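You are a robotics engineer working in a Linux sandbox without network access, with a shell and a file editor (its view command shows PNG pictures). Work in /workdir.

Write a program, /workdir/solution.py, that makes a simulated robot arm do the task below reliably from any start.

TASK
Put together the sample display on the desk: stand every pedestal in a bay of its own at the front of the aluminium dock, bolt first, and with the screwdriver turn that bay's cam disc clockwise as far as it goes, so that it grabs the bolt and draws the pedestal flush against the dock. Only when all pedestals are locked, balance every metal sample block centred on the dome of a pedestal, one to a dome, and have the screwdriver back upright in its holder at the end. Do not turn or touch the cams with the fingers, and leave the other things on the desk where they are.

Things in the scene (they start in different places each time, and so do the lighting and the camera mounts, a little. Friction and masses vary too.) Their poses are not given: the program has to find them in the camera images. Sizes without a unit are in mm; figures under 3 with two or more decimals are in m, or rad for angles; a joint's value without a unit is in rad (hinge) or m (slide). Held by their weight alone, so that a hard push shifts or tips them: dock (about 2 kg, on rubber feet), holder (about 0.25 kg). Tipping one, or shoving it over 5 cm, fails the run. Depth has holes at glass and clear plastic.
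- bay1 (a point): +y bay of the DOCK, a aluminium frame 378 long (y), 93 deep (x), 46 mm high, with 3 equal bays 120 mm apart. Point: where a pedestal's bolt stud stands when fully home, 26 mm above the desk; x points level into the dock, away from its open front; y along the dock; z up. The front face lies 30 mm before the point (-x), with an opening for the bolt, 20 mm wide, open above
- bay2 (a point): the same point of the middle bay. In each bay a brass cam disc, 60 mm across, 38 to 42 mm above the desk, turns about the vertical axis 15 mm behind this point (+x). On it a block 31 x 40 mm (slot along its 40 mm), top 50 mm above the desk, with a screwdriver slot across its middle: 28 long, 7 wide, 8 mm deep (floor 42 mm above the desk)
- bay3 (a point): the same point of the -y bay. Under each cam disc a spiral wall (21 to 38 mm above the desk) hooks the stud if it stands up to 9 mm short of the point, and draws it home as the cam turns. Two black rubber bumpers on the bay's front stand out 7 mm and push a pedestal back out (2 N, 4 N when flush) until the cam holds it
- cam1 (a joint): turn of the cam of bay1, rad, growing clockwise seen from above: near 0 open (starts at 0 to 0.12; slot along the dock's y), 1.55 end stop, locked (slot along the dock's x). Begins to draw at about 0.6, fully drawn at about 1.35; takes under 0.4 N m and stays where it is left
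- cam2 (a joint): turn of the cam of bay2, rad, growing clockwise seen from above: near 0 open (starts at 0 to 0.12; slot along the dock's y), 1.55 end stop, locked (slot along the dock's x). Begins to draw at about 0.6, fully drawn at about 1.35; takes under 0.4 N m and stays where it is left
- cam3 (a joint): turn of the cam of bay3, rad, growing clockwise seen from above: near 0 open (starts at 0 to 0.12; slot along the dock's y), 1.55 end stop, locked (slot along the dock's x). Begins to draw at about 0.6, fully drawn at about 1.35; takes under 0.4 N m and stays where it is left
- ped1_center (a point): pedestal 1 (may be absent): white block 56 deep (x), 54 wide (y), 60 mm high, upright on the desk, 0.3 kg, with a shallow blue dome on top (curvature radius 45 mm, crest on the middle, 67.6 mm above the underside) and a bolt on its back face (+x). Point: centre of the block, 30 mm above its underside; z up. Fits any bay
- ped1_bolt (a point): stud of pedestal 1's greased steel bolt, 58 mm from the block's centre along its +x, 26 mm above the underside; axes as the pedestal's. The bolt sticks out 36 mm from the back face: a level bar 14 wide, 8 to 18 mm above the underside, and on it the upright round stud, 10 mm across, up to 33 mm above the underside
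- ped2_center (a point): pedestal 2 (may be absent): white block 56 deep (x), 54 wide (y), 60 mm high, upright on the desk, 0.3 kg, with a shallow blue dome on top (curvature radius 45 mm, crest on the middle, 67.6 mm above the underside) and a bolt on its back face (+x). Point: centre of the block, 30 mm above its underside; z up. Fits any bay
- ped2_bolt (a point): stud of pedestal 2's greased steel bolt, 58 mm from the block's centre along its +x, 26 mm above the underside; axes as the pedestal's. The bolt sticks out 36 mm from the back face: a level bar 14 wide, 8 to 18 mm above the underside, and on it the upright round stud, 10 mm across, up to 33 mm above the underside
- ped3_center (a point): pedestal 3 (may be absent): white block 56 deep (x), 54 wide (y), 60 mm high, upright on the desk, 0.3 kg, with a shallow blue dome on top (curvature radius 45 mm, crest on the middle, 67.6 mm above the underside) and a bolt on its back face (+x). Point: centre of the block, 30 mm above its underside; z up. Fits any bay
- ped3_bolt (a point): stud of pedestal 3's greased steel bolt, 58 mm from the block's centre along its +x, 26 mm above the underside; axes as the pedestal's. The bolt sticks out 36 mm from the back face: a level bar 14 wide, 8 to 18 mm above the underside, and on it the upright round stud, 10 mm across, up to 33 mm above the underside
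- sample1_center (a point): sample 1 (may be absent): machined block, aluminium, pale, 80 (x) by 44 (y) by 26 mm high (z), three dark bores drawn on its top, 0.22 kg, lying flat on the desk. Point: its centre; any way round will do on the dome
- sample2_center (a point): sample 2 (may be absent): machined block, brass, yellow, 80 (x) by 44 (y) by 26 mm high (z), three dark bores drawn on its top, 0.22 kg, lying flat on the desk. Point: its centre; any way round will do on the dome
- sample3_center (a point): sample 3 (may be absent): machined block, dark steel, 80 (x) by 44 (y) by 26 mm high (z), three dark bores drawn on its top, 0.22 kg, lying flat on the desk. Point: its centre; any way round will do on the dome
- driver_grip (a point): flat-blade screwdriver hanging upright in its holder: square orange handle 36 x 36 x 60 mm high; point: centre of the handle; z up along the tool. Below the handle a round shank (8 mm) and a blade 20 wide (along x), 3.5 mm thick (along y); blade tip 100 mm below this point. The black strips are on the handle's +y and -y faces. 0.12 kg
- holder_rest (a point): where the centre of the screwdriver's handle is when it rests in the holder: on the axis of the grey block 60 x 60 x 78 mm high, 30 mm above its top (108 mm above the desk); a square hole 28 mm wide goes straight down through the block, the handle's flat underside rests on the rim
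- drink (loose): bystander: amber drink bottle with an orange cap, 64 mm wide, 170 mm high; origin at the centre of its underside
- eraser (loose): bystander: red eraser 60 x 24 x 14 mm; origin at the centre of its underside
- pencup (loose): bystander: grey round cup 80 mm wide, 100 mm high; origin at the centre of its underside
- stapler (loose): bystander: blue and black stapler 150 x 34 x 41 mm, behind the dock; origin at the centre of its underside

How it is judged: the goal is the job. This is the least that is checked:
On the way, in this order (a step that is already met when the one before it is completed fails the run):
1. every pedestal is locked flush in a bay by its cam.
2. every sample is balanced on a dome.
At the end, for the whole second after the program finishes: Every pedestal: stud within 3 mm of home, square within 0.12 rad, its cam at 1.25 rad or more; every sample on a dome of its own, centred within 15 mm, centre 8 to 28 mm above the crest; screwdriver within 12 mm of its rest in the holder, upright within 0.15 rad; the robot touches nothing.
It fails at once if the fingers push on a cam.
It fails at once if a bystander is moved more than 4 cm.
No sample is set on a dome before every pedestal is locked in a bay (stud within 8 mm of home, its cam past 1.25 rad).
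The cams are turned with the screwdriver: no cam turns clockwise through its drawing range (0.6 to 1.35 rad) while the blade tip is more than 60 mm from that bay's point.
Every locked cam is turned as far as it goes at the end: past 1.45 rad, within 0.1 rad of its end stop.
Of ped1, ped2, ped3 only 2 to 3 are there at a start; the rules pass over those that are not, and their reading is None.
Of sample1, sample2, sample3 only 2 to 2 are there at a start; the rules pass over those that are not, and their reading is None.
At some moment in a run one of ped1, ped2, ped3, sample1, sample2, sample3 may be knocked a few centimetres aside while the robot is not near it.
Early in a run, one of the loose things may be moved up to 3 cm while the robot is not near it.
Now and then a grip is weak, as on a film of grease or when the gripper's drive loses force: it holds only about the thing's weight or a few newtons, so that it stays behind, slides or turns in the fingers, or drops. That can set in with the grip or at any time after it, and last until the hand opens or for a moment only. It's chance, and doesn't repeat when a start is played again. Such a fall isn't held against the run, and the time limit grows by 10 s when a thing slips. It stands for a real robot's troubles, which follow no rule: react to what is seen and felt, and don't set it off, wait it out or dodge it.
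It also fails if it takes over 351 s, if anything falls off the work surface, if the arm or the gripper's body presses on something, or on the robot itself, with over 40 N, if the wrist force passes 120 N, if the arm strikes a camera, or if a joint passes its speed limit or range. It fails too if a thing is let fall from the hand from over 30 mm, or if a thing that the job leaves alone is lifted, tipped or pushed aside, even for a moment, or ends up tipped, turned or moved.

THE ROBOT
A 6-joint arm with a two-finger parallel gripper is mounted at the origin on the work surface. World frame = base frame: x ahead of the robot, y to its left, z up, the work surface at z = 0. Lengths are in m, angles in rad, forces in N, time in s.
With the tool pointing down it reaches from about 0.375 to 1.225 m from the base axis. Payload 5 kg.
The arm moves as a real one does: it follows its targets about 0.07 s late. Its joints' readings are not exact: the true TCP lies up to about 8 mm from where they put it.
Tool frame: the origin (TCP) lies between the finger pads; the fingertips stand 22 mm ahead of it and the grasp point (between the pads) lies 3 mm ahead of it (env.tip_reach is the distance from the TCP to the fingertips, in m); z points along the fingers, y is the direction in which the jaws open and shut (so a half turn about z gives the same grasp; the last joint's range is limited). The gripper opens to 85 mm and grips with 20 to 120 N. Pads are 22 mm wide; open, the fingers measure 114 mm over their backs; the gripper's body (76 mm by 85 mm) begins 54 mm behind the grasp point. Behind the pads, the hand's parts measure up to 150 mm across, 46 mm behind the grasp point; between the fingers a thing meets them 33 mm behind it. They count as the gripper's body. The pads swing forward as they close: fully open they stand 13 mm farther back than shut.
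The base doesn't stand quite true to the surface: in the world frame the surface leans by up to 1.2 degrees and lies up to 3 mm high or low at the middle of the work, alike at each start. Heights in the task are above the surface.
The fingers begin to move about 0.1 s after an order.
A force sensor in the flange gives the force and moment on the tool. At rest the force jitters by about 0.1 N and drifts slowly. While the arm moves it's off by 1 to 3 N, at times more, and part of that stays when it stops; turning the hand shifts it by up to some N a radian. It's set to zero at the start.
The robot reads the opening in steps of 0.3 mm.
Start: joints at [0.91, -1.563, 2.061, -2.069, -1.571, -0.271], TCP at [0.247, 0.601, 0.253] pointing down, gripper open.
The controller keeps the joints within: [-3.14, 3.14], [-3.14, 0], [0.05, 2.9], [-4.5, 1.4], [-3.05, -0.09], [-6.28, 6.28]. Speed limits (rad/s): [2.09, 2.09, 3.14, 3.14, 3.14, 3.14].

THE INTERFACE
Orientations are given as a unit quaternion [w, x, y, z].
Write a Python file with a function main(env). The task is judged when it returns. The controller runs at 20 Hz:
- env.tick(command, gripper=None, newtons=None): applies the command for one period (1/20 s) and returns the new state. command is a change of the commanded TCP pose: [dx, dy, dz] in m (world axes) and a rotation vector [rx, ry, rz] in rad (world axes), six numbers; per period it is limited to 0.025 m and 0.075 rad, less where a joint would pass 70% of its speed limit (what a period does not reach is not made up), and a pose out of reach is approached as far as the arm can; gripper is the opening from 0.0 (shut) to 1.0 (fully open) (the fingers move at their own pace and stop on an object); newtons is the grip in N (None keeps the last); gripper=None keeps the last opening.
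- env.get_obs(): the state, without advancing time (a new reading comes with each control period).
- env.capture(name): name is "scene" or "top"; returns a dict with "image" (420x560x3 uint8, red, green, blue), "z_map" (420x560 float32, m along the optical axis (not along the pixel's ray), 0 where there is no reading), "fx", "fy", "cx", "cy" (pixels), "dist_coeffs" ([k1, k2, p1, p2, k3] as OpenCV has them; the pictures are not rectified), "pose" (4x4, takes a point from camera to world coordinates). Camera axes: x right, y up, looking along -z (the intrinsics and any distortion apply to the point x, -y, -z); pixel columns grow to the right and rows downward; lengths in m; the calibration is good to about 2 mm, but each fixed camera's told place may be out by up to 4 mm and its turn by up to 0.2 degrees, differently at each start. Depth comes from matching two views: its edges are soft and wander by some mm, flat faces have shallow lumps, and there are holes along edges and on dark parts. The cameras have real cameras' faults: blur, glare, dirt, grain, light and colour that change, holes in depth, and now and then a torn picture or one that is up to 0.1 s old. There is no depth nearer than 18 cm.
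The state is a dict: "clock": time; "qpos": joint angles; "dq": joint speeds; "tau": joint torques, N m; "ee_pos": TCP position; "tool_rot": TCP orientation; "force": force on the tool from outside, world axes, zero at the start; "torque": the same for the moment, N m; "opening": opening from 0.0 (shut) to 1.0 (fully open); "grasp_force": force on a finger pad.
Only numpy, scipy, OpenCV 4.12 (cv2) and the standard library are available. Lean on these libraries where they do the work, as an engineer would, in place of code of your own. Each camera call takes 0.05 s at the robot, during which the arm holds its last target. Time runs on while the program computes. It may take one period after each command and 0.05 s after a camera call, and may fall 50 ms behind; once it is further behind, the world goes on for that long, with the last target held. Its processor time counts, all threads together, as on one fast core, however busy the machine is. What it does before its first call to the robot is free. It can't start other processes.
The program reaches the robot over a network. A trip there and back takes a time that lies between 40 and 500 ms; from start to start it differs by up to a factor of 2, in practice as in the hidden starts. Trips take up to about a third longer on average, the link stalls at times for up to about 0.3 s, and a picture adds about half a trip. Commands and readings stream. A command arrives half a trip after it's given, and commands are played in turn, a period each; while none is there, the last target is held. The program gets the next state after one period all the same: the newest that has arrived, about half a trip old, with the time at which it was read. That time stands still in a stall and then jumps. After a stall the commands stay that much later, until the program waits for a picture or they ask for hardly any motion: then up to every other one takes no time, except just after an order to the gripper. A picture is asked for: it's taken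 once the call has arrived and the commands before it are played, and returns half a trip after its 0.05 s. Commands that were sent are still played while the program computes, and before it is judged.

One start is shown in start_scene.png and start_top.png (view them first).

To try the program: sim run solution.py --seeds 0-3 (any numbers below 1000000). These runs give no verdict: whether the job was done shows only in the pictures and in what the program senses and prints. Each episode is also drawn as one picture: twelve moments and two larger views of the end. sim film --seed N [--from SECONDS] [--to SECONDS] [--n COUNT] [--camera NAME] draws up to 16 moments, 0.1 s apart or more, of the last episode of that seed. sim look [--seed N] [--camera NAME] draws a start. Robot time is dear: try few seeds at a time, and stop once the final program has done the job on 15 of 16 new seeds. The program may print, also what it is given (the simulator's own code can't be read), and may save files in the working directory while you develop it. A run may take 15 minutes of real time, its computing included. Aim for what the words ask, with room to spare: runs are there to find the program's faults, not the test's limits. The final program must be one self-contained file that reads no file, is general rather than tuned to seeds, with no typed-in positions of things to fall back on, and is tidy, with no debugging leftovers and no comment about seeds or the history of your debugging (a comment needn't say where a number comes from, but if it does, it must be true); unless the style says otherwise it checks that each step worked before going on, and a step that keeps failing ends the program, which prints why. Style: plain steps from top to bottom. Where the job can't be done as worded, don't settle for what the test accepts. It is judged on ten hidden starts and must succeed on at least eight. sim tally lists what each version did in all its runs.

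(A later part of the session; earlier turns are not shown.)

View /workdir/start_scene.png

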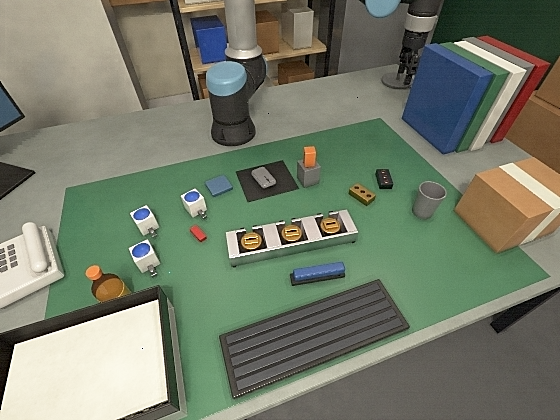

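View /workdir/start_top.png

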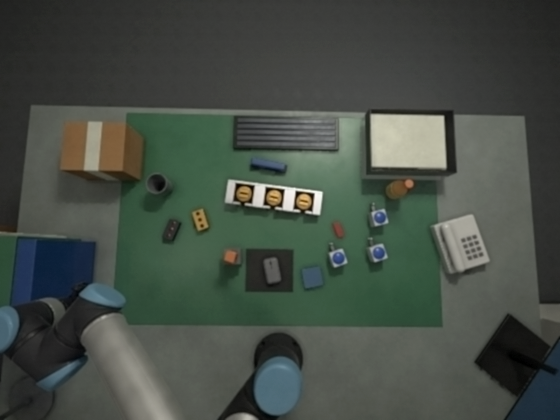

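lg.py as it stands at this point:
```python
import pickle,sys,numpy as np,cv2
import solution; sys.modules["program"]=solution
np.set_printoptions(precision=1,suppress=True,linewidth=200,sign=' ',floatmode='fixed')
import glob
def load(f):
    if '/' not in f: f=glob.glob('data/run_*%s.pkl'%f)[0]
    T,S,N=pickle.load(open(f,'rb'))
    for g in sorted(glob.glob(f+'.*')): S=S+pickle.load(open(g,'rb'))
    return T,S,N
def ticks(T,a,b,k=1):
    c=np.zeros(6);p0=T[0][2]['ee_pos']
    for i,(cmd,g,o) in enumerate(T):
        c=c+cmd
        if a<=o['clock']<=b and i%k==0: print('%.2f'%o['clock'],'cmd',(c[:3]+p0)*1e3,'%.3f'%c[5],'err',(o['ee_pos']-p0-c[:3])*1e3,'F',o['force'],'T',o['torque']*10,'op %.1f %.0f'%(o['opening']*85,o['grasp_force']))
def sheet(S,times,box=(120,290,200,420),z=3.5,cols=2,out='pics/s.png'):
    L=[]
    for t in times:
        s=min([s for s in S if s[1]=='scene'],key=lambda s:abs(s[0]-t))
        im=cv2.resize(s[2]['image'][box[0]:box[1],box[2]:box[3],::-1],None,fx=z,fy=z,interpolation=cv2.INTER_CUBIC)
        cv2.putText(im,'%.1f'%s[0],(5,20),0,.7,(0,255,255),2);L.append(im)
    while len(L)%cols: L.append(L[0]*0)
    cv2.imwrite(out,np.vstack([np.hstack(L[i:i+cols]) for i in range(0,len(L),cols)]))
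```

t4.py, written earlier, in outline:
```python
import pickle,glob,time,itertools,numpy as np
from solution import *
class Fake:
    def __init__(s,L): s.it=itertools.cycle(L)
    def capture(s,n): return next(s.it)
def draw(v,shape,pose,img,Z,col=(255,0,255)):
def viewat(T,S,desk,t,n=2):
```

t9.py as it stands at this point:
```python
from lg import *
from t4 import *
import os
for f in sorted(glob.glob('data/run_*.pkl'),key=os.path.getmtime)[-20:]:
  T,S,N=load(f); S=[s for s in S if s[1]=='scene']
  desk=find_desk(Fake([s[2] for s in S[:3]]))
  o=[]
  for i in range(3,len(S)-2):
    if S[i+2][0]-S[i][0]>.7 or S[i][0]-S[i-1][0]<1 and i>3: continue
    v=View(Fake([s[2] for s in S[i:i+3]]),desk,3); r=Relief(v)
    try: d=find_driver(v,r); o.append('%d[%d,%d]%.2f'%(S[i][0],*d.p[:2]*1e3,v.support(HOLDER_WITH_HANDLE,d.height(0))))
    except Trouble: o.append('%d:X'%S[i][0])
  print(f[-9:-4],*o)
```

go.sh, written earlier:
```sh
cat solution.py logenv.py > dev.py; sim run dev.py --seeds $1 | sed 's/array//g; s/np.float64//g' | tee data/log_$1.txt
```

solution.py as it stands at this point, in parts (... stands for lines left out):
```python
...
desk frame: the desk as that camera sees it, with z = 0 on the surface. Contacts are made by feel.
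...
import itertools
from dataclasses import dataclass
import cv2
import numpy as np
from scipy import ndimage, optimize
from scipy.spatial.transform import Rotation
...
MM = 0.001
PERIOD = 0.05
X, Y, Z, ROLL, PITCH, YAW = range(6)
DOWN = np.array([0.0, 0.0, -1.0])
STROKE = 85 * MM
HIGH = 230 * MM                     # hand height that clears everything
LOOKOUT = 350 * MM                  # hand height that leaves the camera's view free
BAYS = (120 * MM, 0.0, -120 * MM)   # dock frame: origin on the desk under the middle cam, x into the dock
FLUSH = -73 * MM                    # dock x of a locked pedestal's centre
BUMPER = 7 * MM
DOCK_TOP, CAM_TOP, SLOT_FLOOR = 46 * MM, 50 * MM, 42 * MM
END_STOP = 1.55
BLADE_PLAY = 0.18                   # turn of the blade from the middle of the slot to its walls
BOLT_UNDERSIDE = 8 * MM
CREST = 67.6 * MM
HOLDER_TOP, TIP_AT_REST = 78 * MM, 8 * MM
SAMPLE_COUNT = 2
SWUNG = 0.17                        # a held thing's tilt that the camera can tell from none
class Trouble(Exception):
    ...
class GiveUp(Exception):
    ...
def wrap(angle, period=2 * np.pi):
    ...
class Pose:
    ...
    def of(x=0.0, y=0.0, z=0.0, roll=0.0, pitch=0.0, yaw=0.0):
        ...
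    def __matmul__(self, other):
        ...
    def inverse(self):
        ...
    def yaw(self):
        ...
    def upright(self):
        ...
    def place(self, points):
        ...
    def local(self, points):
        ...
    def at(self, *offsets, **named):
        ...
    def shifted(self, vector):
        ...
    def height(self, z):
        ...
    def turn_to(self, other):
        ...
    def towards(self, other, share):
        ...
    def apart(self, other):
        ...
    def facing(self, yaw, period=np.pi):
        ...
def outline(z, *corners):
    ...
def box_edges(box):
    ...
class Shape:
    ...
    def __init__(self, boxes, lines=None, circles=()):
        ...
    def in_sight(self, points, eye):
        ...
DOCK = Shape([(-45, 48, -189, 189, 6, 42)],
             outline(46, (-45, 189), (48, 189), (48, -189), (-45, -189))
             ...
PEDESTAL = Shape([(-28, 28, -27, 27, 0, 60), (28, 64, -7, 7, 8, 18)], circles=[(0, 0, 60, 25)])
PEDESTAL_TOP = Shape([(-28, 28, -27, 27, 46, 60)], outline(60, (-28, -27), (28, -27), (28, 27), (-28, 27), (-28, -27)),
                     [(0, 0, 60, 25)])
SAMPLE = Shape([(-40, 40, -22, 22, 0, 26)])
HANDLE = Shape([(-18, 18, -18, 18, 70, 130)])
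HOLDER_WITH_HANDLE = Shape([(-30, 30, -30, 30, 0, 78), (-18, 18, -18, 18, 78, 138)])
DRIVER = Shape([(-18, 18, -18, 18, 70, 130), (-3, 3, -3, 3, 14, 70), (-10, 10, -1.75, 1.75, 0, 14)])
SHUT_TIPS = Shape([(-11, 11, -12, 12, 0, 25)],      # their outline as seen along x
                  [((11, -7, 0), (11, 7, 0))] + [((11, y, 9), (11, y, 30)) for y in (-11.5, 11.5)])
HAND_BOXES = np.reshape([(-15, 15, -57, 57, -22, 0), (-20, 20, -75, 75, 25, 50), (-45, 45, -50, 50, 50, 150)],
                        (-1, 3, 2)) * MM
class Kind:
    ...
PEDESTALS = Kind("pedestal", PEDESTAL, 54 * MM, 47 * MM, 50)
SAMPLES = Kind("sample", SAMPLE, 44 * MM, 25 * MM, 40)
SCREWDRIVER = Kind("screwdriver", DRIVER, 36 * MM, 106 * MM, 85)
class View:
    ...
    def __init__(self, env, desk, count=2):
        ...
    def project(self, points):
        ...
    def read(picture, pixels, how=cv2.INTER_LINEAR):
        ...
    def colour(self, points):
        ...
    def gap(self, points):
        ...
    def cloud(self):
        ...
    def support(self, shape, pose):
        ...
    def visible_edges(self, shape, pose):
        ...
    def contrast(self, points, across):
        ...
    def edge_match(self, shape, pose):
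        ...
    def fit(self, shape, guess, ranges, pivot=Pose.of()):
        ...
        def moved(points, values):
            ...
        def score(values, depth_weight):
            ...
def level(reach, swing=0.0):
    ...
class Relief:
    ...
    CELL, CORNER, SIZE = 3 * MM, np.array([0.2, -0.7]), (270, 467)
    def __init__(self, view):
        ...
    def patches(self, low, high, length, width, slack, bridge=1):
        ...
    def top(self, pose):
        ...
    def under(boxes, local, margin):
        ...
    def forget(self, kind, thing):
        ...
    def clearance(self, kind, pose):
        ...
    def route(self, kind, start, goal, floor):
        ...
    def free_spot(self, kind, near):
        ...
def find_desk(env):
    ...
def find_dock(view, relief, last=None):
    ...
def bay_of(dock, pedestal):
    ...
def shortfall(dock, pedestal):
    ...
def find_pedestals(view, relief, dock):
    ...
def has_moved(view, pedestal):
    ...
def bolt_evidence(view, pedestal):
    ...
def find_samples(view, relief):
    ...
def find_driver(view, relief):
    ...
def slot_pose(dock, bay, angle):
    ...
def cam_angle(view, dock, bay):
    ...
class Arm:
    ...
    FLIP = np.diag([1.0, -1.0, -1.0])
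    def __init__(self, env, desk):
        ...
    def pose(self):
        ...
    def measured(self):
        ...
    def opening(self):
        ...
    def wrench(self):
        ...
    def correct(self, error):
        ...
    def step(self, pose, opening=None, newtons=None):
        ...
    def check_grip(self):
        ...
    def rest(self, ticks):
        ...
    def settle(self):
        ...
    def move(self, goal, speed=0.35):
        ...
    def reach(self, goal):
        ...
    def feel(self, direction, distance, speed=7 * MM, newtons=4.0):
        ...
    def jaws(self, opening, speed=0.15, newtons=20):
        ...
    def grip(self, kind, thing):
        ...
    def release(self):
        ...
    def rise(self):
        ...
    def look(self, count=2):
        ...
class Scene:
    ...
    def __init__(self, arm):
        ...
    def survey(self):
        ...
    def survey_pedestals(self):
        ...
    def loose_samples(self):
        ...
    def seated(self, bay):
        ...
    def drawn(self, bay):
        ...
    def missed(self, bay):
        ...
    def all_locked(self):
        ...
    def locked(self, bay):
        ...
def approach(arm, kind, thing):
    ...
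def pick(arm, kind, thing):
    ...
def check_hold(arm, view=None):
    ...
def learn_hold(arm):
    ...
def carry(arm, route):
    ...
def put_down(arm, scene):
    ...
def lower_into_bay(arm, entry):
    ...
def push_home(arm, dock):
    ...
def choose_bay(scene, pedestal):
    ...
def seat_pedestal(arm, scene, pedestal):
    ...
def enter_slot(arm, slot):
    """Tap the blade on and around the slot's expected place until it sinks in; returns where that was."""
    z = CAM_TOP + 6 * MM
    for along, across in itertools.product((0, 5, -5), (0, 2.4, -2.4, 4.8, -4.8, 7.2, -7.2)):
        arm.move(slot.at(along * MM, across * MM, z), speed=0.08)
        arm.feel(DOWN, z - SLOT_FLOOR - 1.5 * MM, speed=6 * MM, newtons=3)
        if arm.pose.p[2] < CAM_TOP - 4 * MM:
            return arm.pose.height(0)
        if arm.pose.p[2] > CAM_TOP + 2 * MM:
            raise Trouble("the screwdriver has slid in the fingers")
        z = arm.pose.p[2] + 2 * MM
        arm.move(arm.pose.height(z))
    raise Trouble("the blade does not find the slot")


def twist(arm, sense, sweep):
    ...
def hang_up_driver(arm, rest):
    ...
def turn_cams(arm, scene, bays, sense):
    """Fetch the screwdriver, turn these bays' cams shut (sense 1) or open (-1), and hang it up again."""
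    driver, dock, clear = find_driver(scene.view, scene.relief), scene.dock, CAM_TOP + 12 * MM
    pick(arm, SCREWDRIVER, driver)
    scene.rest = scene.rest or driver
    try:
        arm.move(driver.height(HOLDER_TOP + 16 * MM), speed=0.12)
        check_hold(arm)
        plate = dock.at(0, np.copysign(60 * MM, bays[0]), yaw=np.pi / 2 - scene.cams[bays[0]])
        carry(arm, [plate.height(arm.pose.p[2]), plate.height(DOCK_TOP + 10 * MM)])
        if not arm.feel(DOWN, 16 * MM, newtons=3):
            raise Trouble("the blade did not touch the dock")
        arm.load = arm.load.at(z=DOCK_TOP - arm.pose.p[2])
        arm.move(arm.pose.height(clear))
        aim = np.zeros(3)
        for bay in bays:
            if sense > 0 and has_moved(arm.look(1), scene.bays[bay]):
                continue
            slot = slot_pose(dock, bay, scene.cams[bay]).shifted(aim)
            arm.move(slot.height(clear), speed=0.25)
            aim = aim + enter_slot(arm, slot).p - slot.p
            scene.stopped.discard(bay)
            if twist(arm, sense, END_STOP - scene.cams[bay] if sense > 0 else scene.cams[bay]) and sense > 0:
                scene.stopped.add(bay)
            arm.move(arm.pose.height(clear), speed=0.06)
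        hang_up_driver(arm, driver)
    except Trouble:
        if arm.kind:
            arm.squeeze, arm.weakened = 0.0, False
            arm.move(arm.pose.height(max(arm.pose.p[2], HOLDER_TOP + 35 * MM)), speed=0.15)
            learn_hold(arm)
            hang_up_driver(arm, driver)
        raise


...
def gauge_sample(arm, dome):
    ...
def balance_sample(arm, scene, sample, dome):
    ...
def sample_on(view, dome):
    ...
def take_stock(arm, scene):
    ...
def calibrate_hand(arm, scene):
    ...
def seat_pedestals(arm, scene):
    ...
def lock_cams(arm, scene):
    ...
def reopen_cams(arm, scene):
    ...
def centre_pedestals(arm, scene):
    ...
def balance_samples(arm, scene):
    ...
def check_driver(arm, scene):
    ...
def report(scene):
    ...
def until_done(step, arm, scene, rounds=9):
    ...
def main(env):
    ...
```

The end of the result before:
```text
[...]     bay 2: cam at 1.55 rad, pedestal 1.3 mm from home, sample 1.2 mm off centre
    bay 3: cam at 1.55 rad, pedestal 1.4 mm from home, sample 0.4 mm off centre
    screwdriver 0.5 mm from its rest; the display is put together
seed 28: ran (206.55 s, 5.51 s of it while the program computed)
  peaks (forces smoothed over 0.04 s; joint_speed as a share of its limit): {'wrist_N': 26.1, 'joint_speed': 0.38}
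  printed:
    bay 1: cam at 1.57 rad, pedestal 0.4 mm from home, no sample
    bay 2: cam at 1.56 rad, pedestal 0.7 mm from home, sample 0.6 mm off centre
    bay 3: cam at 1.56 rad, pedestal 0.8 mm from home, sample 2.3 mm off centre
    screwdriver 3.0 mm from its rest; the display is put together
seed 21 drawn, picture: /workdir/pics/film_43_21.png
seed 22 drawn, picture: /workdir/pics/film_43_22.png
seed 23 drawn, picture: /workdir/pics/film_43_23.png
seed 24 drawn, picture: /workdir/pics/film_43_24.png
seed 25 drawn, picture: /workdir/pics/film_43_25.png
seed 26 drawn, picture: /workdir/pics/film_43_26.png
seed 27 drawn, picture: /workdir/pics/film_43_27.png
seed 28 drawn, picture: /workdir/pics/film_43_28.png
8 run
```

```bash
cd /workdir; sim film --seed 23 --from 66 --to 150 --n 16 --camera scene
```

View /workdir/pics/film_43_23.png

```text
picture: /workdir/pics/part_0_23.png
```

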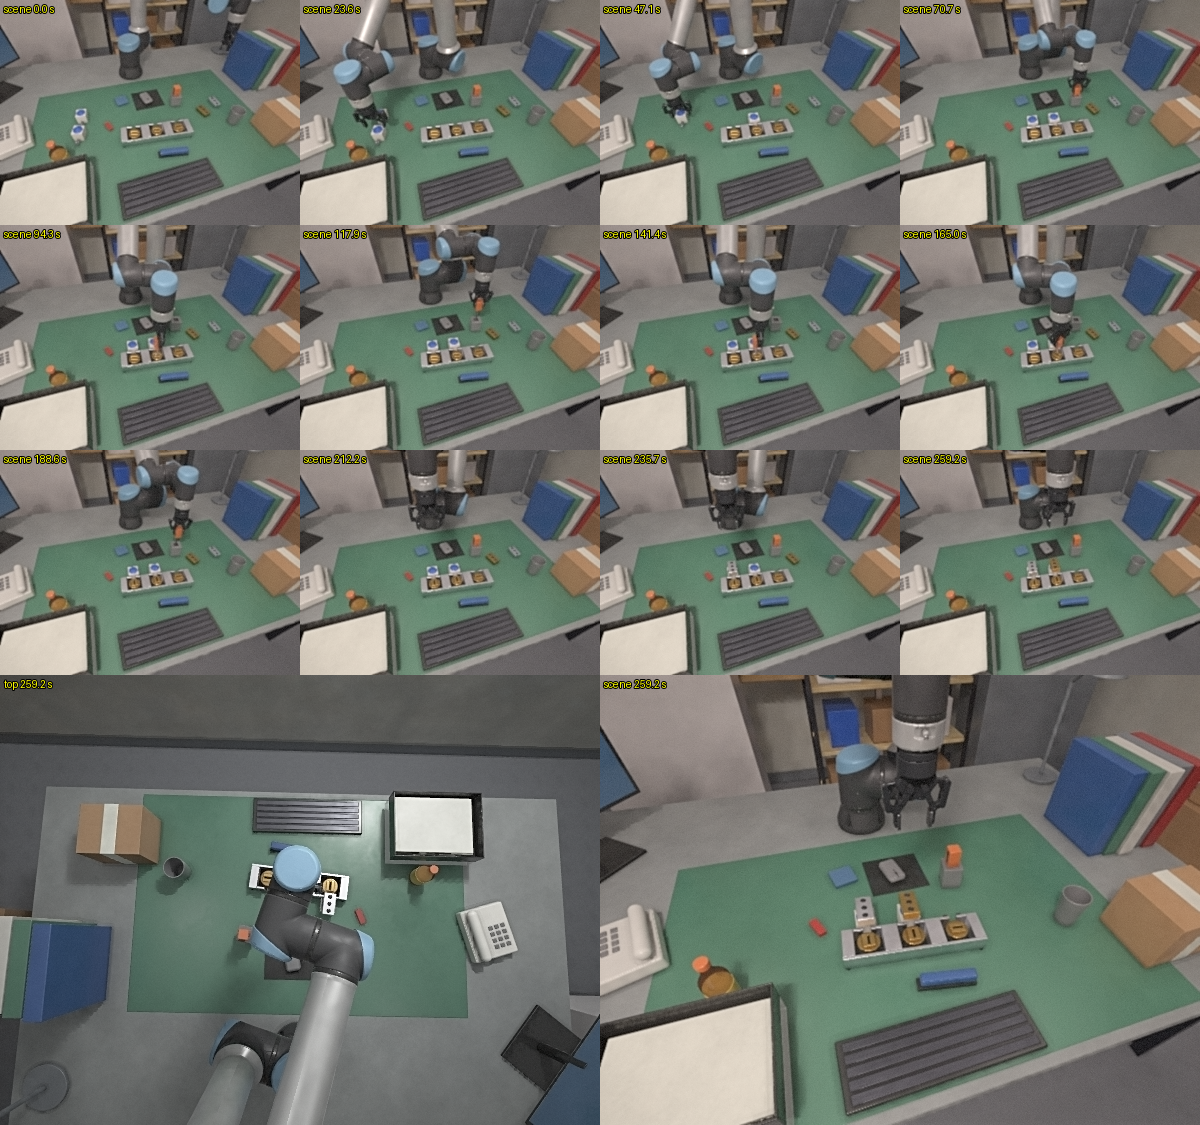

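```bash
cd /workdir; sh go.sh 23
```

```text
seed 23: stopped at 361.01 s: out of time (361.01 s, 6.08 s of it while the program computed)
  peaks (forces smoothed over 0.04 s; joint_speed as a share of its limit): {'wrist_N': 32.38, 'joint_speed': 0.42}
  printed:
    126.5 lock_cams: the blade does not find the slot
    188.8 lock_cams: the blade does not find the slot
    251.0 lock_cams: the blade does not find the slot
    312.3 lock_cams: the blade does not find the slot
    321.4 lock_cams: a poor grip on a screwdriver: 36 mm, 22 N
seed 23 drawn, picture: /workdir/pics/film_44_23.png
1 run
```

```bash
cd /workdir; ls -lt data | head -5; sim film --seed 23 --from 84 --to 100 --n 4 --camera scene
```

```text
total 3302948
-rw-r--r-- 1 agent agent      559 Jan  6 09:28 log_23.txt
-rw-r--r-- 1 agent agent     4364 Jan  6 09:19 final_a.txt
-rw-r--r-- 1 agent agent     2626 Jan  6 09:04 log_16,18,19,20.txt
-rw-r--r-- 1 agent agent 44463650 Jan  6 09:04 run_26273566639.pkl.02
picture: /workdir/pics/part_1_23.png
```

```bash
cd /workdir; python3 - <<'E'
s=open('solution.py').read()
s=s.replace('raise Trouble("the blade does not find the slot")','raise GiveUp("the blade does not find the slot")')
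s=s.replace("        if arm.pose.p[2] < CAM_TOP - 4 * MM:","        print('tap',along,across,arm.pose.p[2]*1e3)\n        if (along,across) in((0,0),(0,-4.8)): arm.look(3)\n        if arm.pose.p[2] < CAM_TOP - 4 * MM:")
s=s.replace("            aim = aim + enter","            print('cams',scene.cams,slot.p*1e3,arm.offset*1e3,arm.load.p*1e3,driver.yaw);arm.look(3)\n            aim = aim + enter")
s=s.replace("        hang_up_driver(arm, driver)\n    except","        raise GiveUp('x')\n    except")
open('dev.py','w').write(s+open('logenv.py').read())
E
sim run dev.py --seeds 23 | sed 's/array//g; s/np.float64//g'
```

View /workdir/pics/part_1_23.png

```text
seed 23: ran (117.6 s, 2.73 s of it while the program computed)
  peaks (forces smoothed over 0.04 s; joint_speed as a share of its limit): {'wrist_N': 32.62, 'joint_speed': 0.39}
  printed:
    79.4 cams {0.12: (0.0700000000000005), 0.0: (0.12000000000000055), -0.12: (0.12000000000000055)} [625.6   9.2   0. ] [-2.4  5.9  4.9] [   0.     0.  -106.3] -0.30247504668396274
    82.5 tap 0 0 50.13684613655374
    85.0 tap 0 2.4 50.094379792993514
    86.5 tap 0 -2.4 50.09664932212728
    88.0 tap 0 4.8 50.01184071697935
    89.6 tap 0 -4.8 50.059671547815945
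    92.2 tap 0 7.2 49.91984568128345
    93.8 tap 0 -7.2 50.02910254084199
    95.4 tap 5 0 50.089537131693326
    96.8 tap 5 2.4 50.03718213496501
    98.4 tap 5 -2.4 50.03225945284369
    99.9 tap 5 4.8 49.972967868595525
    101.5 tap 5 -4.8 50.06134230789573
    103.1 tap 5 7.2 49.77637128252356
    104.7 tap 5 -7.2 50.086800857274696
    106.3 tap -5 0 50.05885827426353
    107.7 tap -5 2.4 50.086779561521425
    109.2 tap -5 -2.4 50.102276419972625
    110.8 tap -5 4.8 50.00690899057743
    112.3 tap -5 -4.8 50.02869277056123
    113.9 tap -5 7.2 49.947055374635326
    115.6 tap -5 -7.2 50.063767202837965
    115.7 Gave up: the blade does not find the slot
    /workdir/data/run_27906127163.pkl 44 shots
seed 23 drawn, picture: /workdir/pics/film_45_23.png
1 run
```

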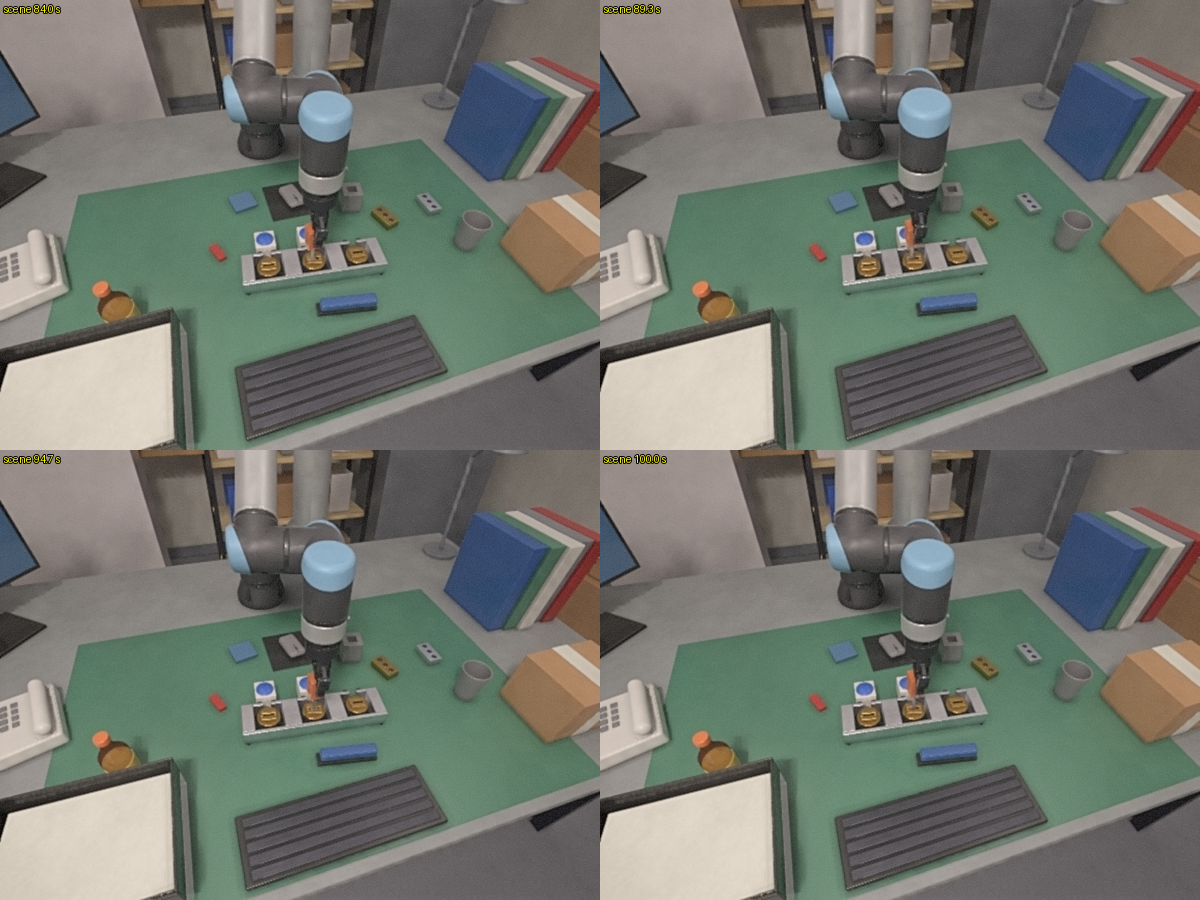

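```bash
cd /workdir; cat > t9.py <<E
from lg import *
from t4 import *
T,S,N=load('27906127163')
print([round(s[0],1) for s in S])
desk=find_desk(Fake([s[2] for s in S[:3]]))
v,_=viewat(T,S,desk,63,3); r=Relief(v); d=find_dock(v,r); print(d.p*1e3,d.yaw)
dr=find_driver(v,r)
CAM=lambda a:Shape([(-14,14,-3.5,3.5,49.9,50),(-20,20,-15.5,15.5,49.9,50)])
for t in (2,18,63):
    v,_=viewat(T,S,desk,t,3); print([round(float(cam_angle(v,d,b)),2) for b in BAYS])
L=[tile(v,dr.p+[0,0,.09],[(HANDLE,dr,(255,0,255))],Z=10,w=20,h=20),tile(v,d.p+[0,0,.05],[(CAM(0),slot_pose(d,0,.12),(255,0,255))],Z=10,w=20,h=20)]
for t in (83,90):
  v,h=viewat(T,S,desk,t,3); g=h.shifted(np.array([-2.4,5.9,4.9])*1e-3).at(z=-.1063)
  L.append(tile(v,d.p+[0,0,.07],[(DRIVER,g,(255,0,255))],Z=10,w=20,h=20))
cv2.imwrite('pics/z.png',np.hstack(L))
ticks(T,81.5,83,2)
E
python3 t9.py
```

View /workdir/pics/z.png

```text
[0.2, 0.4, 0.6, 1.9, 2.1, 2.3, 7.6, 7.8, 8.1, 20.0, 20.2, 20.5, 24.3, 27.4, 27.7, 31.3, 31.5, 42.3, 42.6, 42.8, 46.6, 49.7, 50.0, 53.0, 53.2, 63.5, 63.7, 63.9, 64.8, 65.0, 65.2, 68.4, 72.5, 72.7, 78.9, 80.0, 80.2, 80.4, 83.0, 83.3, 83.5, 90.1, 90.4, 90.6]
[ 625.6    9.2    0.0] -0.10783925828916884
[0.07, 0.12, 0.12]
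[0.07, 0.12, 0.12]
[0.07, 0.12, 0.12]
81.51 cmd [ 626.6    2.2  155.9] 0.162 err [-0.1  0.0  1.1] F [-0.5  0.8 -1.4] T [ 0.0  0.3 -0.3] op 38.0 81
81.61 cmd [ 626.6    2.2  155.4] 0.162 err [-0.1  0.0  1.1] F [-0.9  0.7 -1.3] T [ 0.0  0.4 -0.2] op 38.0 81
81.72 cmd [ 626.6    2.2  154.8] 0.162 err [-0.1  0.0  1.0] F [-1.9  0.7 -1.2] T [ 0.1  0.3 -0.1] op 38.0 81
81.82 cmd [ 626.6    2.2  154.2] 0.162 err [-0.1  0.0  1.0] F [-1.4  0.8 -1.2] T [ 0.0  0.5 -0.2] op 38.0 81
81.92 cmd [ 626.6    2.2  153.6] 0.162 err [-0.1  0.0  1.0] F [-0.9  0.6 -1.3] T [ 0.1  0.4 -0.2] op 38.0 81
82.02 cmd [ 626.6    2.2  153.0] 0.162 err [-0.1  0.0  1.0] F [-0.1  1.6 -1.3] T [ 0.1  0.4 -0.3] op 38.0 81
82.12 cmd [ 626.6    2.2  152.4] 0.162 err [-0.1  0.0  1.0] F [-0.0  0.9 -1.4] T [ 0.1  0.1 -0.4] op 38.0 81
82.22 cmd [ 626.6    2.2  152.1] 0.162 err [ 0.1 -0.0  1.0] F [-1.1  1.2  6.3] T [ 1.1  3.9 -0.3] op 38.0 81
82.32 cmd [ 626.6    2.2  152.1] 0.162 err [ 0.4 -0.1  0.8] F [-2.5  1.6 12.1] T [ 2.7  7.2 -0.3] op 38.0 82
82.42 cmd [ 626.6    2.2  152.1] 0.162 err [ 0.6 -0.2  0.8] F [-3.0  2.0 11.9] T [ 2.9  7.7 -0.3] op 38.0 82
82.52 cmd [ 626.6    2.2  153.3] 0.162 err [ 0.6 -0.1 -0.5] F [-2.6  2.0 11.7] T [ 2.7  7.5 -0.4] op 38.0 82
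82.61 cmd [ 626.6    2.2  153.3] 0.162 err [ 0.6 -0.1 -0.3] F [-1.3  1.4  8.3] T [ 1.2  3.7 -0.4] op 38.0 81
82.72 cmd [ 626.6    2.2  153.3] 0.162 err [ 0.1 -0.0  0.0] F [-0.7  1.1 -1.3] T [ 0.1  0.5 -0.4] op 38.0 81
82.82 cmd [ 626.6    2.2  153.3] 0.162 err [-0.0 -0.0 -0.0] F [-0.5  0.9 -0.7] T [-0.0 -0.3 -0.3] op 38.0 81
```

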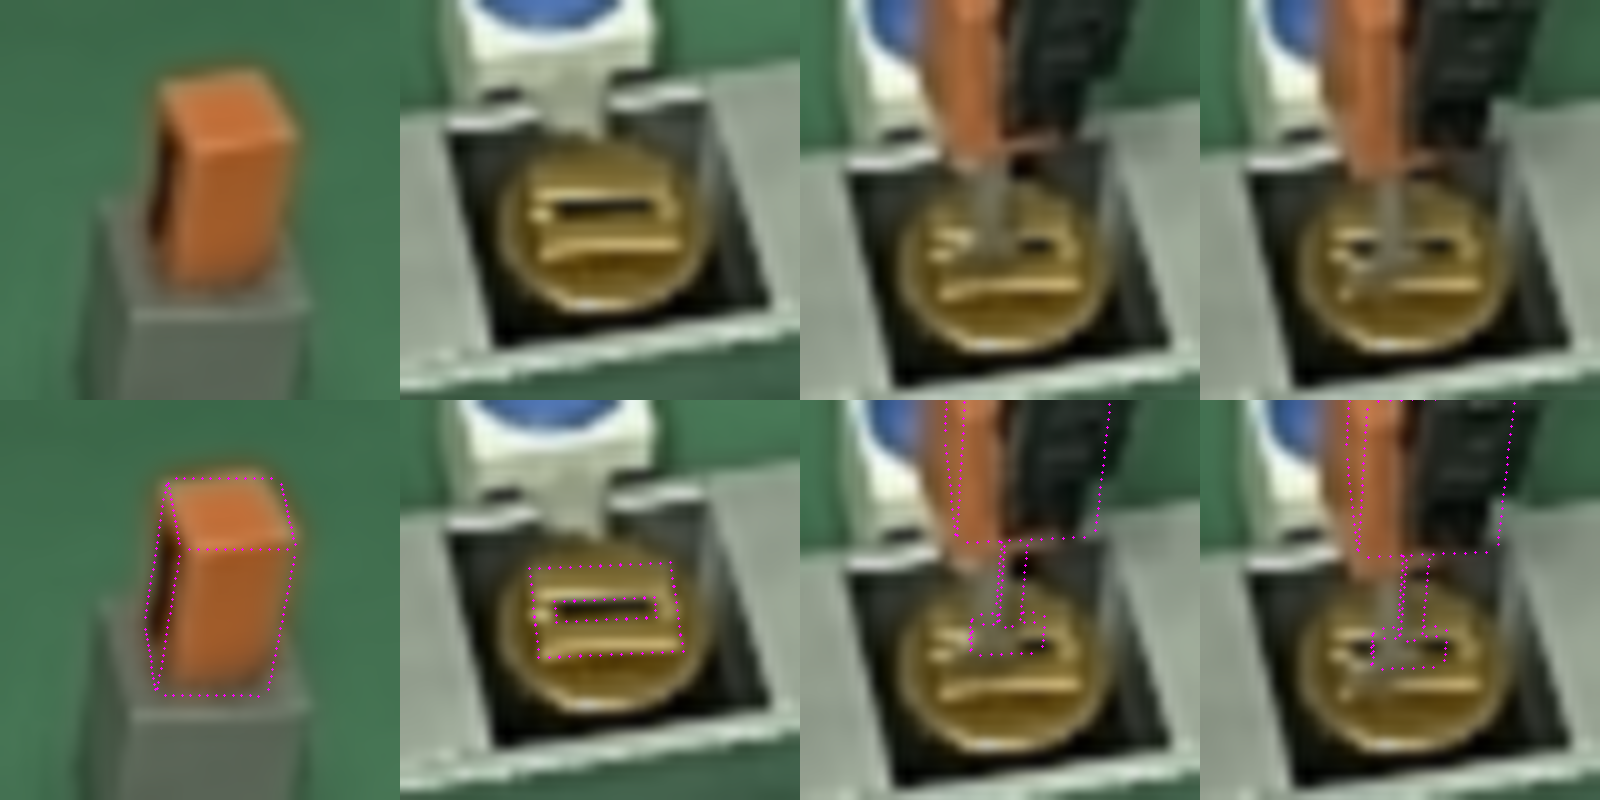

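```bash
cd /workdir; cat > t9.py <<E
from lg import *
import os
for f in sorted(glob.glob('data/run_*.pkl'),key=os.path.getmtime)[-24:]:
  T,S,N=pickle.load(open(f,'rb'))
  o=[]
  for i,(c,g,s) in enumerate(T[:-30]):
    if g==0 and s['opening']>.3:
      a=T[i+10][2]; o.append('%.1f/%.0f>%.1f/%.0f'%(s['opening']*85,s['grasp_force'],a['opening']*85,a['grasp_force']))
  print(f[-9:-4],*o)
T,S,N=load('27906127163'); ticks(T,69,72.2,1)
E
python3 t9.py
```

```text
10258 84.9/0>41.2/0 53.5/22>53.3/53 53.5/22>53.0/56 35.6/20>35.1/89 43.4/21>43.1/41 43.4/20>43.1/41
36595 84.9/0>35.9/0 53.5/21>53.3/52 53.5/21>53.0/53 37.2/18>35.9/85 43.6/20>43.1/40 43.4/21>43.1/42
42292 84.9/0>35.9/0 53.5/21>53.0/52 53.5/22>53.0/53 53.5/11>53.5/10 53.5/22>53.0/53 53.5/22>53.0/53 35.6/20>35.1/89 43.4/21>43.1/42 43.4/20>43.1/41
59824 84.9/0>35.9/0 53.5/20>53.0/51 53.5/20>53.0/51 53.5/22>53.0/53 53.5/22>53.0/53 53.5/21>53.0/52 35.6/20>34.8/90 43.4/20>43.1/41 43.6/21>43.1/41 58.4/18>57.8/37 58.6/17>58.1/36
60686 84.9/0>34.8/0 53.5/21>53.0/52 53.5/22>53.0/58 53.5/22>53.0/53 53.5/21>53.0/53
11485 84.9/0>33.5/0 53.5/20>53.3/51 53.5/21>53.0/53 53.5/21>53.3/52 53.5/21>53.0/52 53.5/21>53.0/52 36.9/19>35.9/67 53.5/19>53.5/24 53.5/20>53.5/24 53.5/21>53.5/25 53.5/20>53.5/25 43.4/21>43.1/41 43.4/20>43.1/41
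78599 84.9/0>35.9/0 53.5/21>53.0/52 53.5/22>53.0/53 53.8/20>53.3/52 39.4/18>38.0/63 38.3/18>36.9/65 38.8/18>35.6/27 36.7/19>35.6/67 53.5/20>53.5/25 53.5/21>53.5/25 53.5/21>53.5/25 43.6/20>43.1/41 43.4/20>43.1/41
18369 84.9/0>39.9/0 53.5/21>53.0/52 53.5/21>53.0/53 35.6/20>35.1/84 43.4/21>43.1/42 43.4/20>43.1/41
86374 84.9/0>35.9/0 53.5/20>53.0/51 53.5/22>53.0/53 53.5/22>53.0/53 53.5/21>53.0/52 35.6/20>35.1/85 43.4/21>43.1/42 43.4/21>43.1/41
60340 84.9/0>33.5/0 53.5/21>53.0/52 53.5/22>53.0/53 53.5/22>53.0/53 53.5/21>53.3/52 35.6/20>35.1/84 35.6/20>35.1/84 43.4/21>43.1/41 43.4/21>43.1/42
57409 84.9/0>41.2/0 53.5/20>53.3/52 53.5/21>53.0/52 53.5/20>53.0/52 38.0/18>36.4/79 38.6/18>36.9/78 39.9/17>38.3/75 43.6/20>43.1/41 43.4/20>43.1/41
99780 84.9/0>33.5/0 53.5/20>53.3/53 53.5/22>53.0/53 35.6/20>35.1/84 43.4/21>43.1/41 43.4/20>43.1/41
74703 84.9/0>33.5/0 53.5/22>53.0/53 53.5/21>53.0/53 53.5/21>53.0/53 38.8/18>37.2/78 43.4/22>43.6/14 43.4/21>43.1/41
80751 84.9/0>37.2/0 53.5/21>53.0/53 53.5/22>53.0/53 53.5/21>53.0/53 36.4/19>35.3/83 43.4/21>43.1/41 43.4/21>43.1/41
75962 84.9/0>35.9/0 53.5/20>53.3/52 53.5/22>53.0/57 54.1/19>53.3/53 53.5/20>53.0/52 53.5/22>53.0/53 36.9/19>35.6/81 43.4/21>43.6/14 43.4/22>43.1/41 43.6/20>43.1/41
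38398 84.9/0>34.8/0 53.5/21>53.0/53 53.5/22>53.3/53 53.5/21>53.0/53 39.4/18>37.8/76 43.4/21>42.8/41 43.4/20>43.1/41
96388 84.9/0>33.5/0 53.5/22>53.0/58 53.5/11>53.5/10 53.5/22>53.0/53 53.5/21>53.3/52 36.4/19>35.3/84 43.4/21>43.1/41 43.4/21>43.1/41
38260 84.9/0>37.2/0 53.5/20>53.0/53 54.1/20>53.3/52 53.5/22>53.0/53 53.8/20>53.3/53 53.5/22>53.0/53 53.5/21>53.0/53 53.5/22>53.0/53 53.8/20>53.3/53 53.5/22>53.0/53
37071 84.9/0>38.6/0 53.5/22>53.5/19 53.5/22>53.0/58 53.3/30>53.0/57 39.9/17>38.0/76 43.4/21>43.1/41 43.4/21>43.1/41
60176 84.9/0>37.2/0 53.5/20>53.0/53 53.5/22>53.0/53 36.1/19>35.1/84 43.4/21>43.1/42 43.4/20>43.1/41
79385 84.9/0>34.8/0 53.5/21>53.0/52 53.8/21>53.3/53 53.8/20>53.3/53 35.6/20>35.1/85 43.6/21>43.1/41 43.4/21>43.1/41
70047 84.9/0>37.2/0 53.5/21>53.0/53 53.5/22>53.0/53 53.5/25>53.5/6 53.8/21>53.3/53 53.5/21>53.0/53 35.9/20>35.1/84 43.4/21>43.1/41 43.4/20>43.1/41
66639 84.9/0>45.0/0 53.5/21>53.0/55 53.5/22>53.0/53 53.5/22>53.3/34 53.5/22>53.0/53 39.1/19>37.5/80 43.6/20>43.1/41 43.4/21>43.1/42
27163 84.9/0>39.9/0 53.5/22>53.0/53 53.5/21>53.0/53 39.6/19>38.0/81
69.00 cmd [ 426.5  193.5  136.7] -1.483 err [-0.1 -0.2 22.1] F [-3.1 -4.1 -1.3] T [ 0.2  0.2  0.4] op 62.1 0
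69.05 cmd [ 426.6  193.6  131.3] -1.483 err [-0.2 -0.2 22.0] F [-2.3 -6.2 -1.0] T [ 0.1  0.2  0.1] op 62.1 0
69.10 cmd [ 426.6  193.6  126.3] -1.483 err [-0.2 -0.2 21.5] F [-3.7 -5.4  0.6] T [ 0.2  0.0  0.4] op 62.1 0
69.15 cmd [ 426.6  193.6  121.8] -1.483 err [-0.1 -0.2 20.3] F [-3.0 -5.6  1.3] T [ 0.4  0.0  0.2] op 62.1 0
69.20 cmd [ 426.7  193.7  117.9] -1.483 err [-0.1 -0.1 18.6] F [-2.9 -5.2 -0.9] T [ 0.2  0.2  0.3] op 62.1 0
69.25 cmd [ 426.7  193.7  114.8] -1.483 err [-0.1 -0.1 16.3] F [-3.6 -5.1 -0.5] T [ 0.1  0.1  0.5] op 62.1 0
69.30 cmd [ 426.7  193.7  112.5] -1.483 err [-0.1 -0.1 13.7] F [-3.4 -5.2 -0.3] T [ 0.4  0.1  0.2] op 62.1 0
69.35 cmd [ 426.7  193.7  111.1] -1.483 err [-0.1 -0.1 10.5] F [-3.1 -5.0 -0.1] T [ 0.2  0.2  0.2] op 62.1 0
69.39 cmd [ 426.7  193.7  110.7] -1.483 err [-0.2 -0.1  7.8] F [-2.8 -5.1  0.1] T [ 0.3  0.2  0.4] op 62.1 0
69.45 cmd [ 426.7  193.7  110.7] -1.483 err [-0.2 -0.1  4.1] F [-4.1 -5.6 -0.0] T [ 0.3  0.2  0.4] op 62.1 0
69.50 cmd [ 426.7  193.7  110.7] -1.483 err [-0.2 -0.0  1.8] F [-3.0 -5.9  0.0] T [ 0.4  0.3  0.2] op 62.1 0
69.55 cmd [ 426.7  193.7  110.7] -1.483 err [-0.1 -0.0  0.5] F [-3.2 -5.7  0.1] T [ 0.4  0.1  0.2] op 62.1 0
69.59 cmd [ 426.7  193.7  110.7] -1.483 err [-0.1 -0.0  0.0] F [-3.7 -5.7 -0.7] T [ 0.3  0.0  0.4] op 62.1 0
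69.65 cmd [ 426.7  193.7  110.7] -1.483 err [-0.1 -0.0 -0.1] F [-3.2 -5.8 -0.4] T [ 0.2  0.1  0.4] op 60.8 0
69.70 cmd [ 426.7  193.7  110.7] -1.483 err [-0.0  0.0 -0.1] F [-2.9 -5.8 -0.3] T [ 0.0  0.2  0.3] op 59.2 0
69.75 cmd [ 426.7  193.7  110.7] -1.483 err [-0.0 -0.0 -0.1] F [-3.1 -5.6 -0.6] T [ 0.2  0.2  0.4] op 57.0 0
69.80 cmd [ 426.7  193.7  110.7] -1.483 err [-0.0  0.0 -0.0] F [-3.2 -5.5 -0.5] T [ 0.2  0.2  0.4] op 55.2 0
69.85 cmd [ 426.7  193.7  110.7] -1.483 err [ 0.0  0.0 -0.0] F [-3.2 -5.5 -0.5] T [ 0.1  0.2  0.4] op 53.3 0
69.90 cmd [ 426.7  193.7  110.7] -1.483 err [-0.0 -0.0 -0.0] F [-3.3 -5.5 -0.4] T [ 0.2  0.3  0.3] op 51.1 0
69.95 cmd [ 426.7  193.7  110.7] -1.483 err [-0.0 -0.0 -0.0] F [-3.4 -5.4 -0.8] T [ 0.3  0.3  0.4] op 49.3 0
70.00 cmd [ 426.7  193.7  110.7] -1.483 err [ 0.0 -0.0 -0.0] F [-3.2 -5.4 -0.5] T [ 0.1  0.3  0.3] op 47.4 0
70.04 cmd [ 426.7  193.7  110.7] -1.483 err [-0.0 -0.0 -0.0] F [-3.4 -5.4 -0.2] T [ 0.2  0.4  0.3] op 46.1 0
70.10 cmd [ 426.7  193.7  110.7] -1.483 err [-0.0 -0.0 -0.0] F [-3.4 -5.3 -0.8] T [-0.0  0.3  0.4] op 43.4 0
70.15 cmd [ 426.7  193.7  110.7] -1.483 err [-0.0 -0.0 -0.0] F [-3.2 -5.9 -0.4] T [ 0.2  0.2  0.2] op 41.5 0
70.20 cmd [ 426.7  193.7  110.7] -1.483 err [ 0.0 -0.0  0.0] F [-5.5 -6.5 10.8] T [-3.2  6.2  0.6] op 39.9 18
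70.25 cmd [ 426.7  193.7  110.7] -1.483 err [ 0.2  0.0  0.2] F [-4.1 -5.8  3.1] T [-1.3  3.3  0.2] op 39.6 19
70.30 cmd [ 426.7  193.7  110.7] -1.483 err [ 0.2 -0.0  0.2] F [-4.2 -5.9  3.5] T [-1.3  2.8  0.3] op 39.6 19
70.34 cmd [ 426.7  193.7  110.7] -1.483 err [ 0.2 -0.0  0.2] F [-4.2 -5.8  3.4] T [-1.2  2.9  0.4] op 39.6 19
70.40 cmd [ 426.7  193.7  110.7] -1.483 err [ 0.2 -0.0  0.2] F [-4.3 -5.7  3.1] T [-1.3  2.7  0.4] op 39.6 19
70.45 cmd [ 426.7  193.7  110.7] -1.483 err [ 0.2 -0.0  0.2] F [-4.2 -5.6  3.2] T [-1.2  2.7  0.4] op 39.6 19
70.50 cmd [ 426.7  193.7  110.7] -1.483 err [ 0.2 -0.0  0.2] F [-4.1 -5.8  3.0] T [-1.3  2.6  0.4] op 39.6 19
70.55 cmd [ 426.7  193.7  110.7] -1.483 err [ 0.2 -0.0  0.2] F [-4.1 -5.9  3.0] T [-1.3  2.7  0.5] op 39.6 19
70.59 cmd [ 426.7  193.7  110.7] -1.483 err [ 0.2 -0.0  0.2] F [-4.3 -5.6  3.2] T [-1.4  2.7  0.3] op 39.6 19
70.65 cmd [ 426.7  193.7  110.7] -1.483 err [ 0.3 -0.0  0.2] F [-4.5 -6.6 12.5] T [-3.1  7.5  0.5] op 38.3 79
70.70 cmd [ 426.7  193.7  110.7] -1.483 err [ 0.5 -0.0  0.4] F [-5.6 -5.7  9.6] T [-1.5  7.3  0.1] op 38.0 79
70.75 cmd [ 426.7  193.7  110.7] -1.483 err [ 0.4  0.0  0.4] F [-5.5 -5.9  9.1] T [-1.7  6.8  0.1] op 38.0 79
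70.80 cmd [ 426.7  193.7  110.7] -1.483 err [ 0.4  0.0  0.4] F [-5.7 -6.2  9.1] T [-1.7  6.6  0.1] op 38.0 79
70.85 cmd [ 426.7  193.7  111.1] -1.483 err [ 0.5  0.0  0.0] F [-5.6 -6.1  8.8] T [-1.7  6.7  0.1] op 38.0 79
70.89 cmd [ 426.7  193.7  112.3] -1.483 err [ 0.5  0.0 -1.2] F [-5.5 -6.1  9.0] T [-1.5  6.7  0.1] op 38.0 79
70.94 cmd [ 426.7  193.7  114.2] -1.483 err [ 0.5  0.0 -3.1] F [-5.7 -5.9  9.0] T [-1.6  6.7  0.3] op 38.0 79
71.00 cmd [ 426.7  193.7  116.9] -1.483 err [ 0.5  0.1 -5.8] F [-3.6 -5.9  3.9] T [ 0.0  0.2  0.4] op 38.0 80
71.05 cmd [ 426.7  193.7  120.3] -1.483 err [ 0.2  0.1 -8.9] F [-3.5 -5.6 -1.7] T [ 0.2  0.3  0.5] op 38.0 81
71.09 cmd [ 426.6  193.6  124.3] -1.483 err [  0.0   0.1 -12.1] F [-3.6 -5.8 -2.2] T [ 0.1  0.5  0.3] op 38.0 81
71.14 cmd [ 426.6  193.6  128.9] -1.483 err [ -0.1   0.1 -14.9] F [-3.2 -5.9 -1.3] T [ 0.2  0.2  0.3] op 38.0 81
71.20 cmd [ 426.5  193.5  133.9] -1.483 err [ -0.0   0.1 -16.8] F [-3.5 -6.0 -2.4] T [ 0.0  0.1  0.4] op 38.0 81
71.25 cmd [ 426.5  193.5  139.3] -1.483 err [ -0.0   0.1 -18.8] F [-2.5 -6.1 -1.4] T [ 0.2  0.3  0.1] op 38.0 81
71.29 cmd [ 426.4  193.5  144.9] -1.483 err [ -0.0   0.1 -21.2] F [-3.5 -6.7 -1.5] T [ 0.2  0.2  0.3] op 38.0 81
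71.35 cmd [ 426.4  193.4  150.7] -1.483 err [ -0.0   0.1 -21.7] F [-3.9 -5.5 -2.1] T [-0.0  0.1  0.2] op 38.0 81
71.40 cmd [ 426.3  193.4  156.6] -1.483 err [  0.0   0.2 -22.6] F [-3.7 -5.5 -1.7] T [ 0.1  0.2  0.2] op 38.0 81
71.44 cmd [ 426.3  193.3  162.4] -1.483 err [  0.1   0.2 -23.9] F [-2.6 -6.0 -2.1] T [ 0.0  0.3  0.2] op 38.0 81
71.50 cmd [ 426.2  193.3  168.1] -1.483 err [  0.1   0.2 -23.0] F [-1.8 -6.4 -1.7] T [ 0.1  0.1  0.3] op 38.0 81
71.54 cmd [ 426.2  193.2  173.4] -1.483 err [  0.1   0.2 -23.5] F [-3.4 -6.0 -2.7] T [-0.0 -0.0  0.4] op 38.0 81
71.60 cmd [ 426.1  193.2  178.5] -1.483 err [  0.1   0.2 -21.7] F [-3.4 -6.4 -2.4] T [ 0.1  0.1  0.4] op 38.0 81
71.64 cmd [ 426.1  193.2  183.0] -1.483 err [  0.1   0.2 -21.4] F [-3.0 -6.1 -3.0] T [-0.2  0.2  0.3] op 38.0 81
71.69 cmd [ 426.1  193.1  187.0] -1.483 err [  0.1   0.2 -19.7] F [-3.6 -6.3 -1.4] T [ 0.1 -0.1  0.6] op 38.0 81
71.75 cmd [ 426.0  193.1  190.4] -1.483 err [  0.1   0.1 -16.9] F [-2.6 -5.6 -1.3] T [ 0.0  0.2  0.2] op 38.0 81
71.80 cmd [ 426.0  193.1  193.1] -1.483 err [  0.1   0.1 -14.5] F [-3.2 -5.9 -1.6] T [ 0.0  0.1  0.2] op 38.0 81
71.85 cmd [ 426.0  193.1  195.1] -1.483 err [  0.1   0.1 -12.0] F [-3.5 -6.0 -2.6] T [-0.0  0.2  0.3] op 38.0 81
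71.90 cmd [ 426.0  193.1  196.3] -1.483 err [ 0.1  0.1 -9.2] F [-3.0 -5.6 -2.0] T [ 0.3  0.0  0.4] op 38.0 81
71.95 cmd [ 426.0  193.1  196.7] -1.483 err [ 0.1  0.1 -6.2] F [-2.9 -5.1 -1.6] T [ 0.0  0.1  0.1] op 38.0 81
72.00 cmd [ 426.0  193.1  196.7] -1.483 err [ 0.1  0.0 -3.6] F [-2.8 -5.2 -0.8] T [ 0.1  0.1  0.4] op 38.0 81
72.05 cmd [ 426.0  193.1  196.7] -1.483 err [ 0.1  0.0 -1.6] F [-2.3 -4.8 -1.0] T [ 0.0  0.3  0.1] op 38.0 81
72.10 cmd [ 426.0  193.1  196.7] -1.483 err [ 0.1  0.0 -0.5] F [-2.9 -5.6 -1.2] T [ 0.1  0.2  0.4] op 38.0 81
72.15 cmd [ 426.0  193.1  196.7] -1.483 err [ 0.0  0.0 -0.0] F [-3.1 -5.5 -1.2] T [ 0.3  0.1  0.4] op 38.0 81
72.20 cmd [ 426.0  193.1  196.7] -1.483 err [ 0.0 -0.0  0.0] F [-3.4 -5.6 -1.1] T [ 0.2  0.1  0.5] op 38.0 81
```

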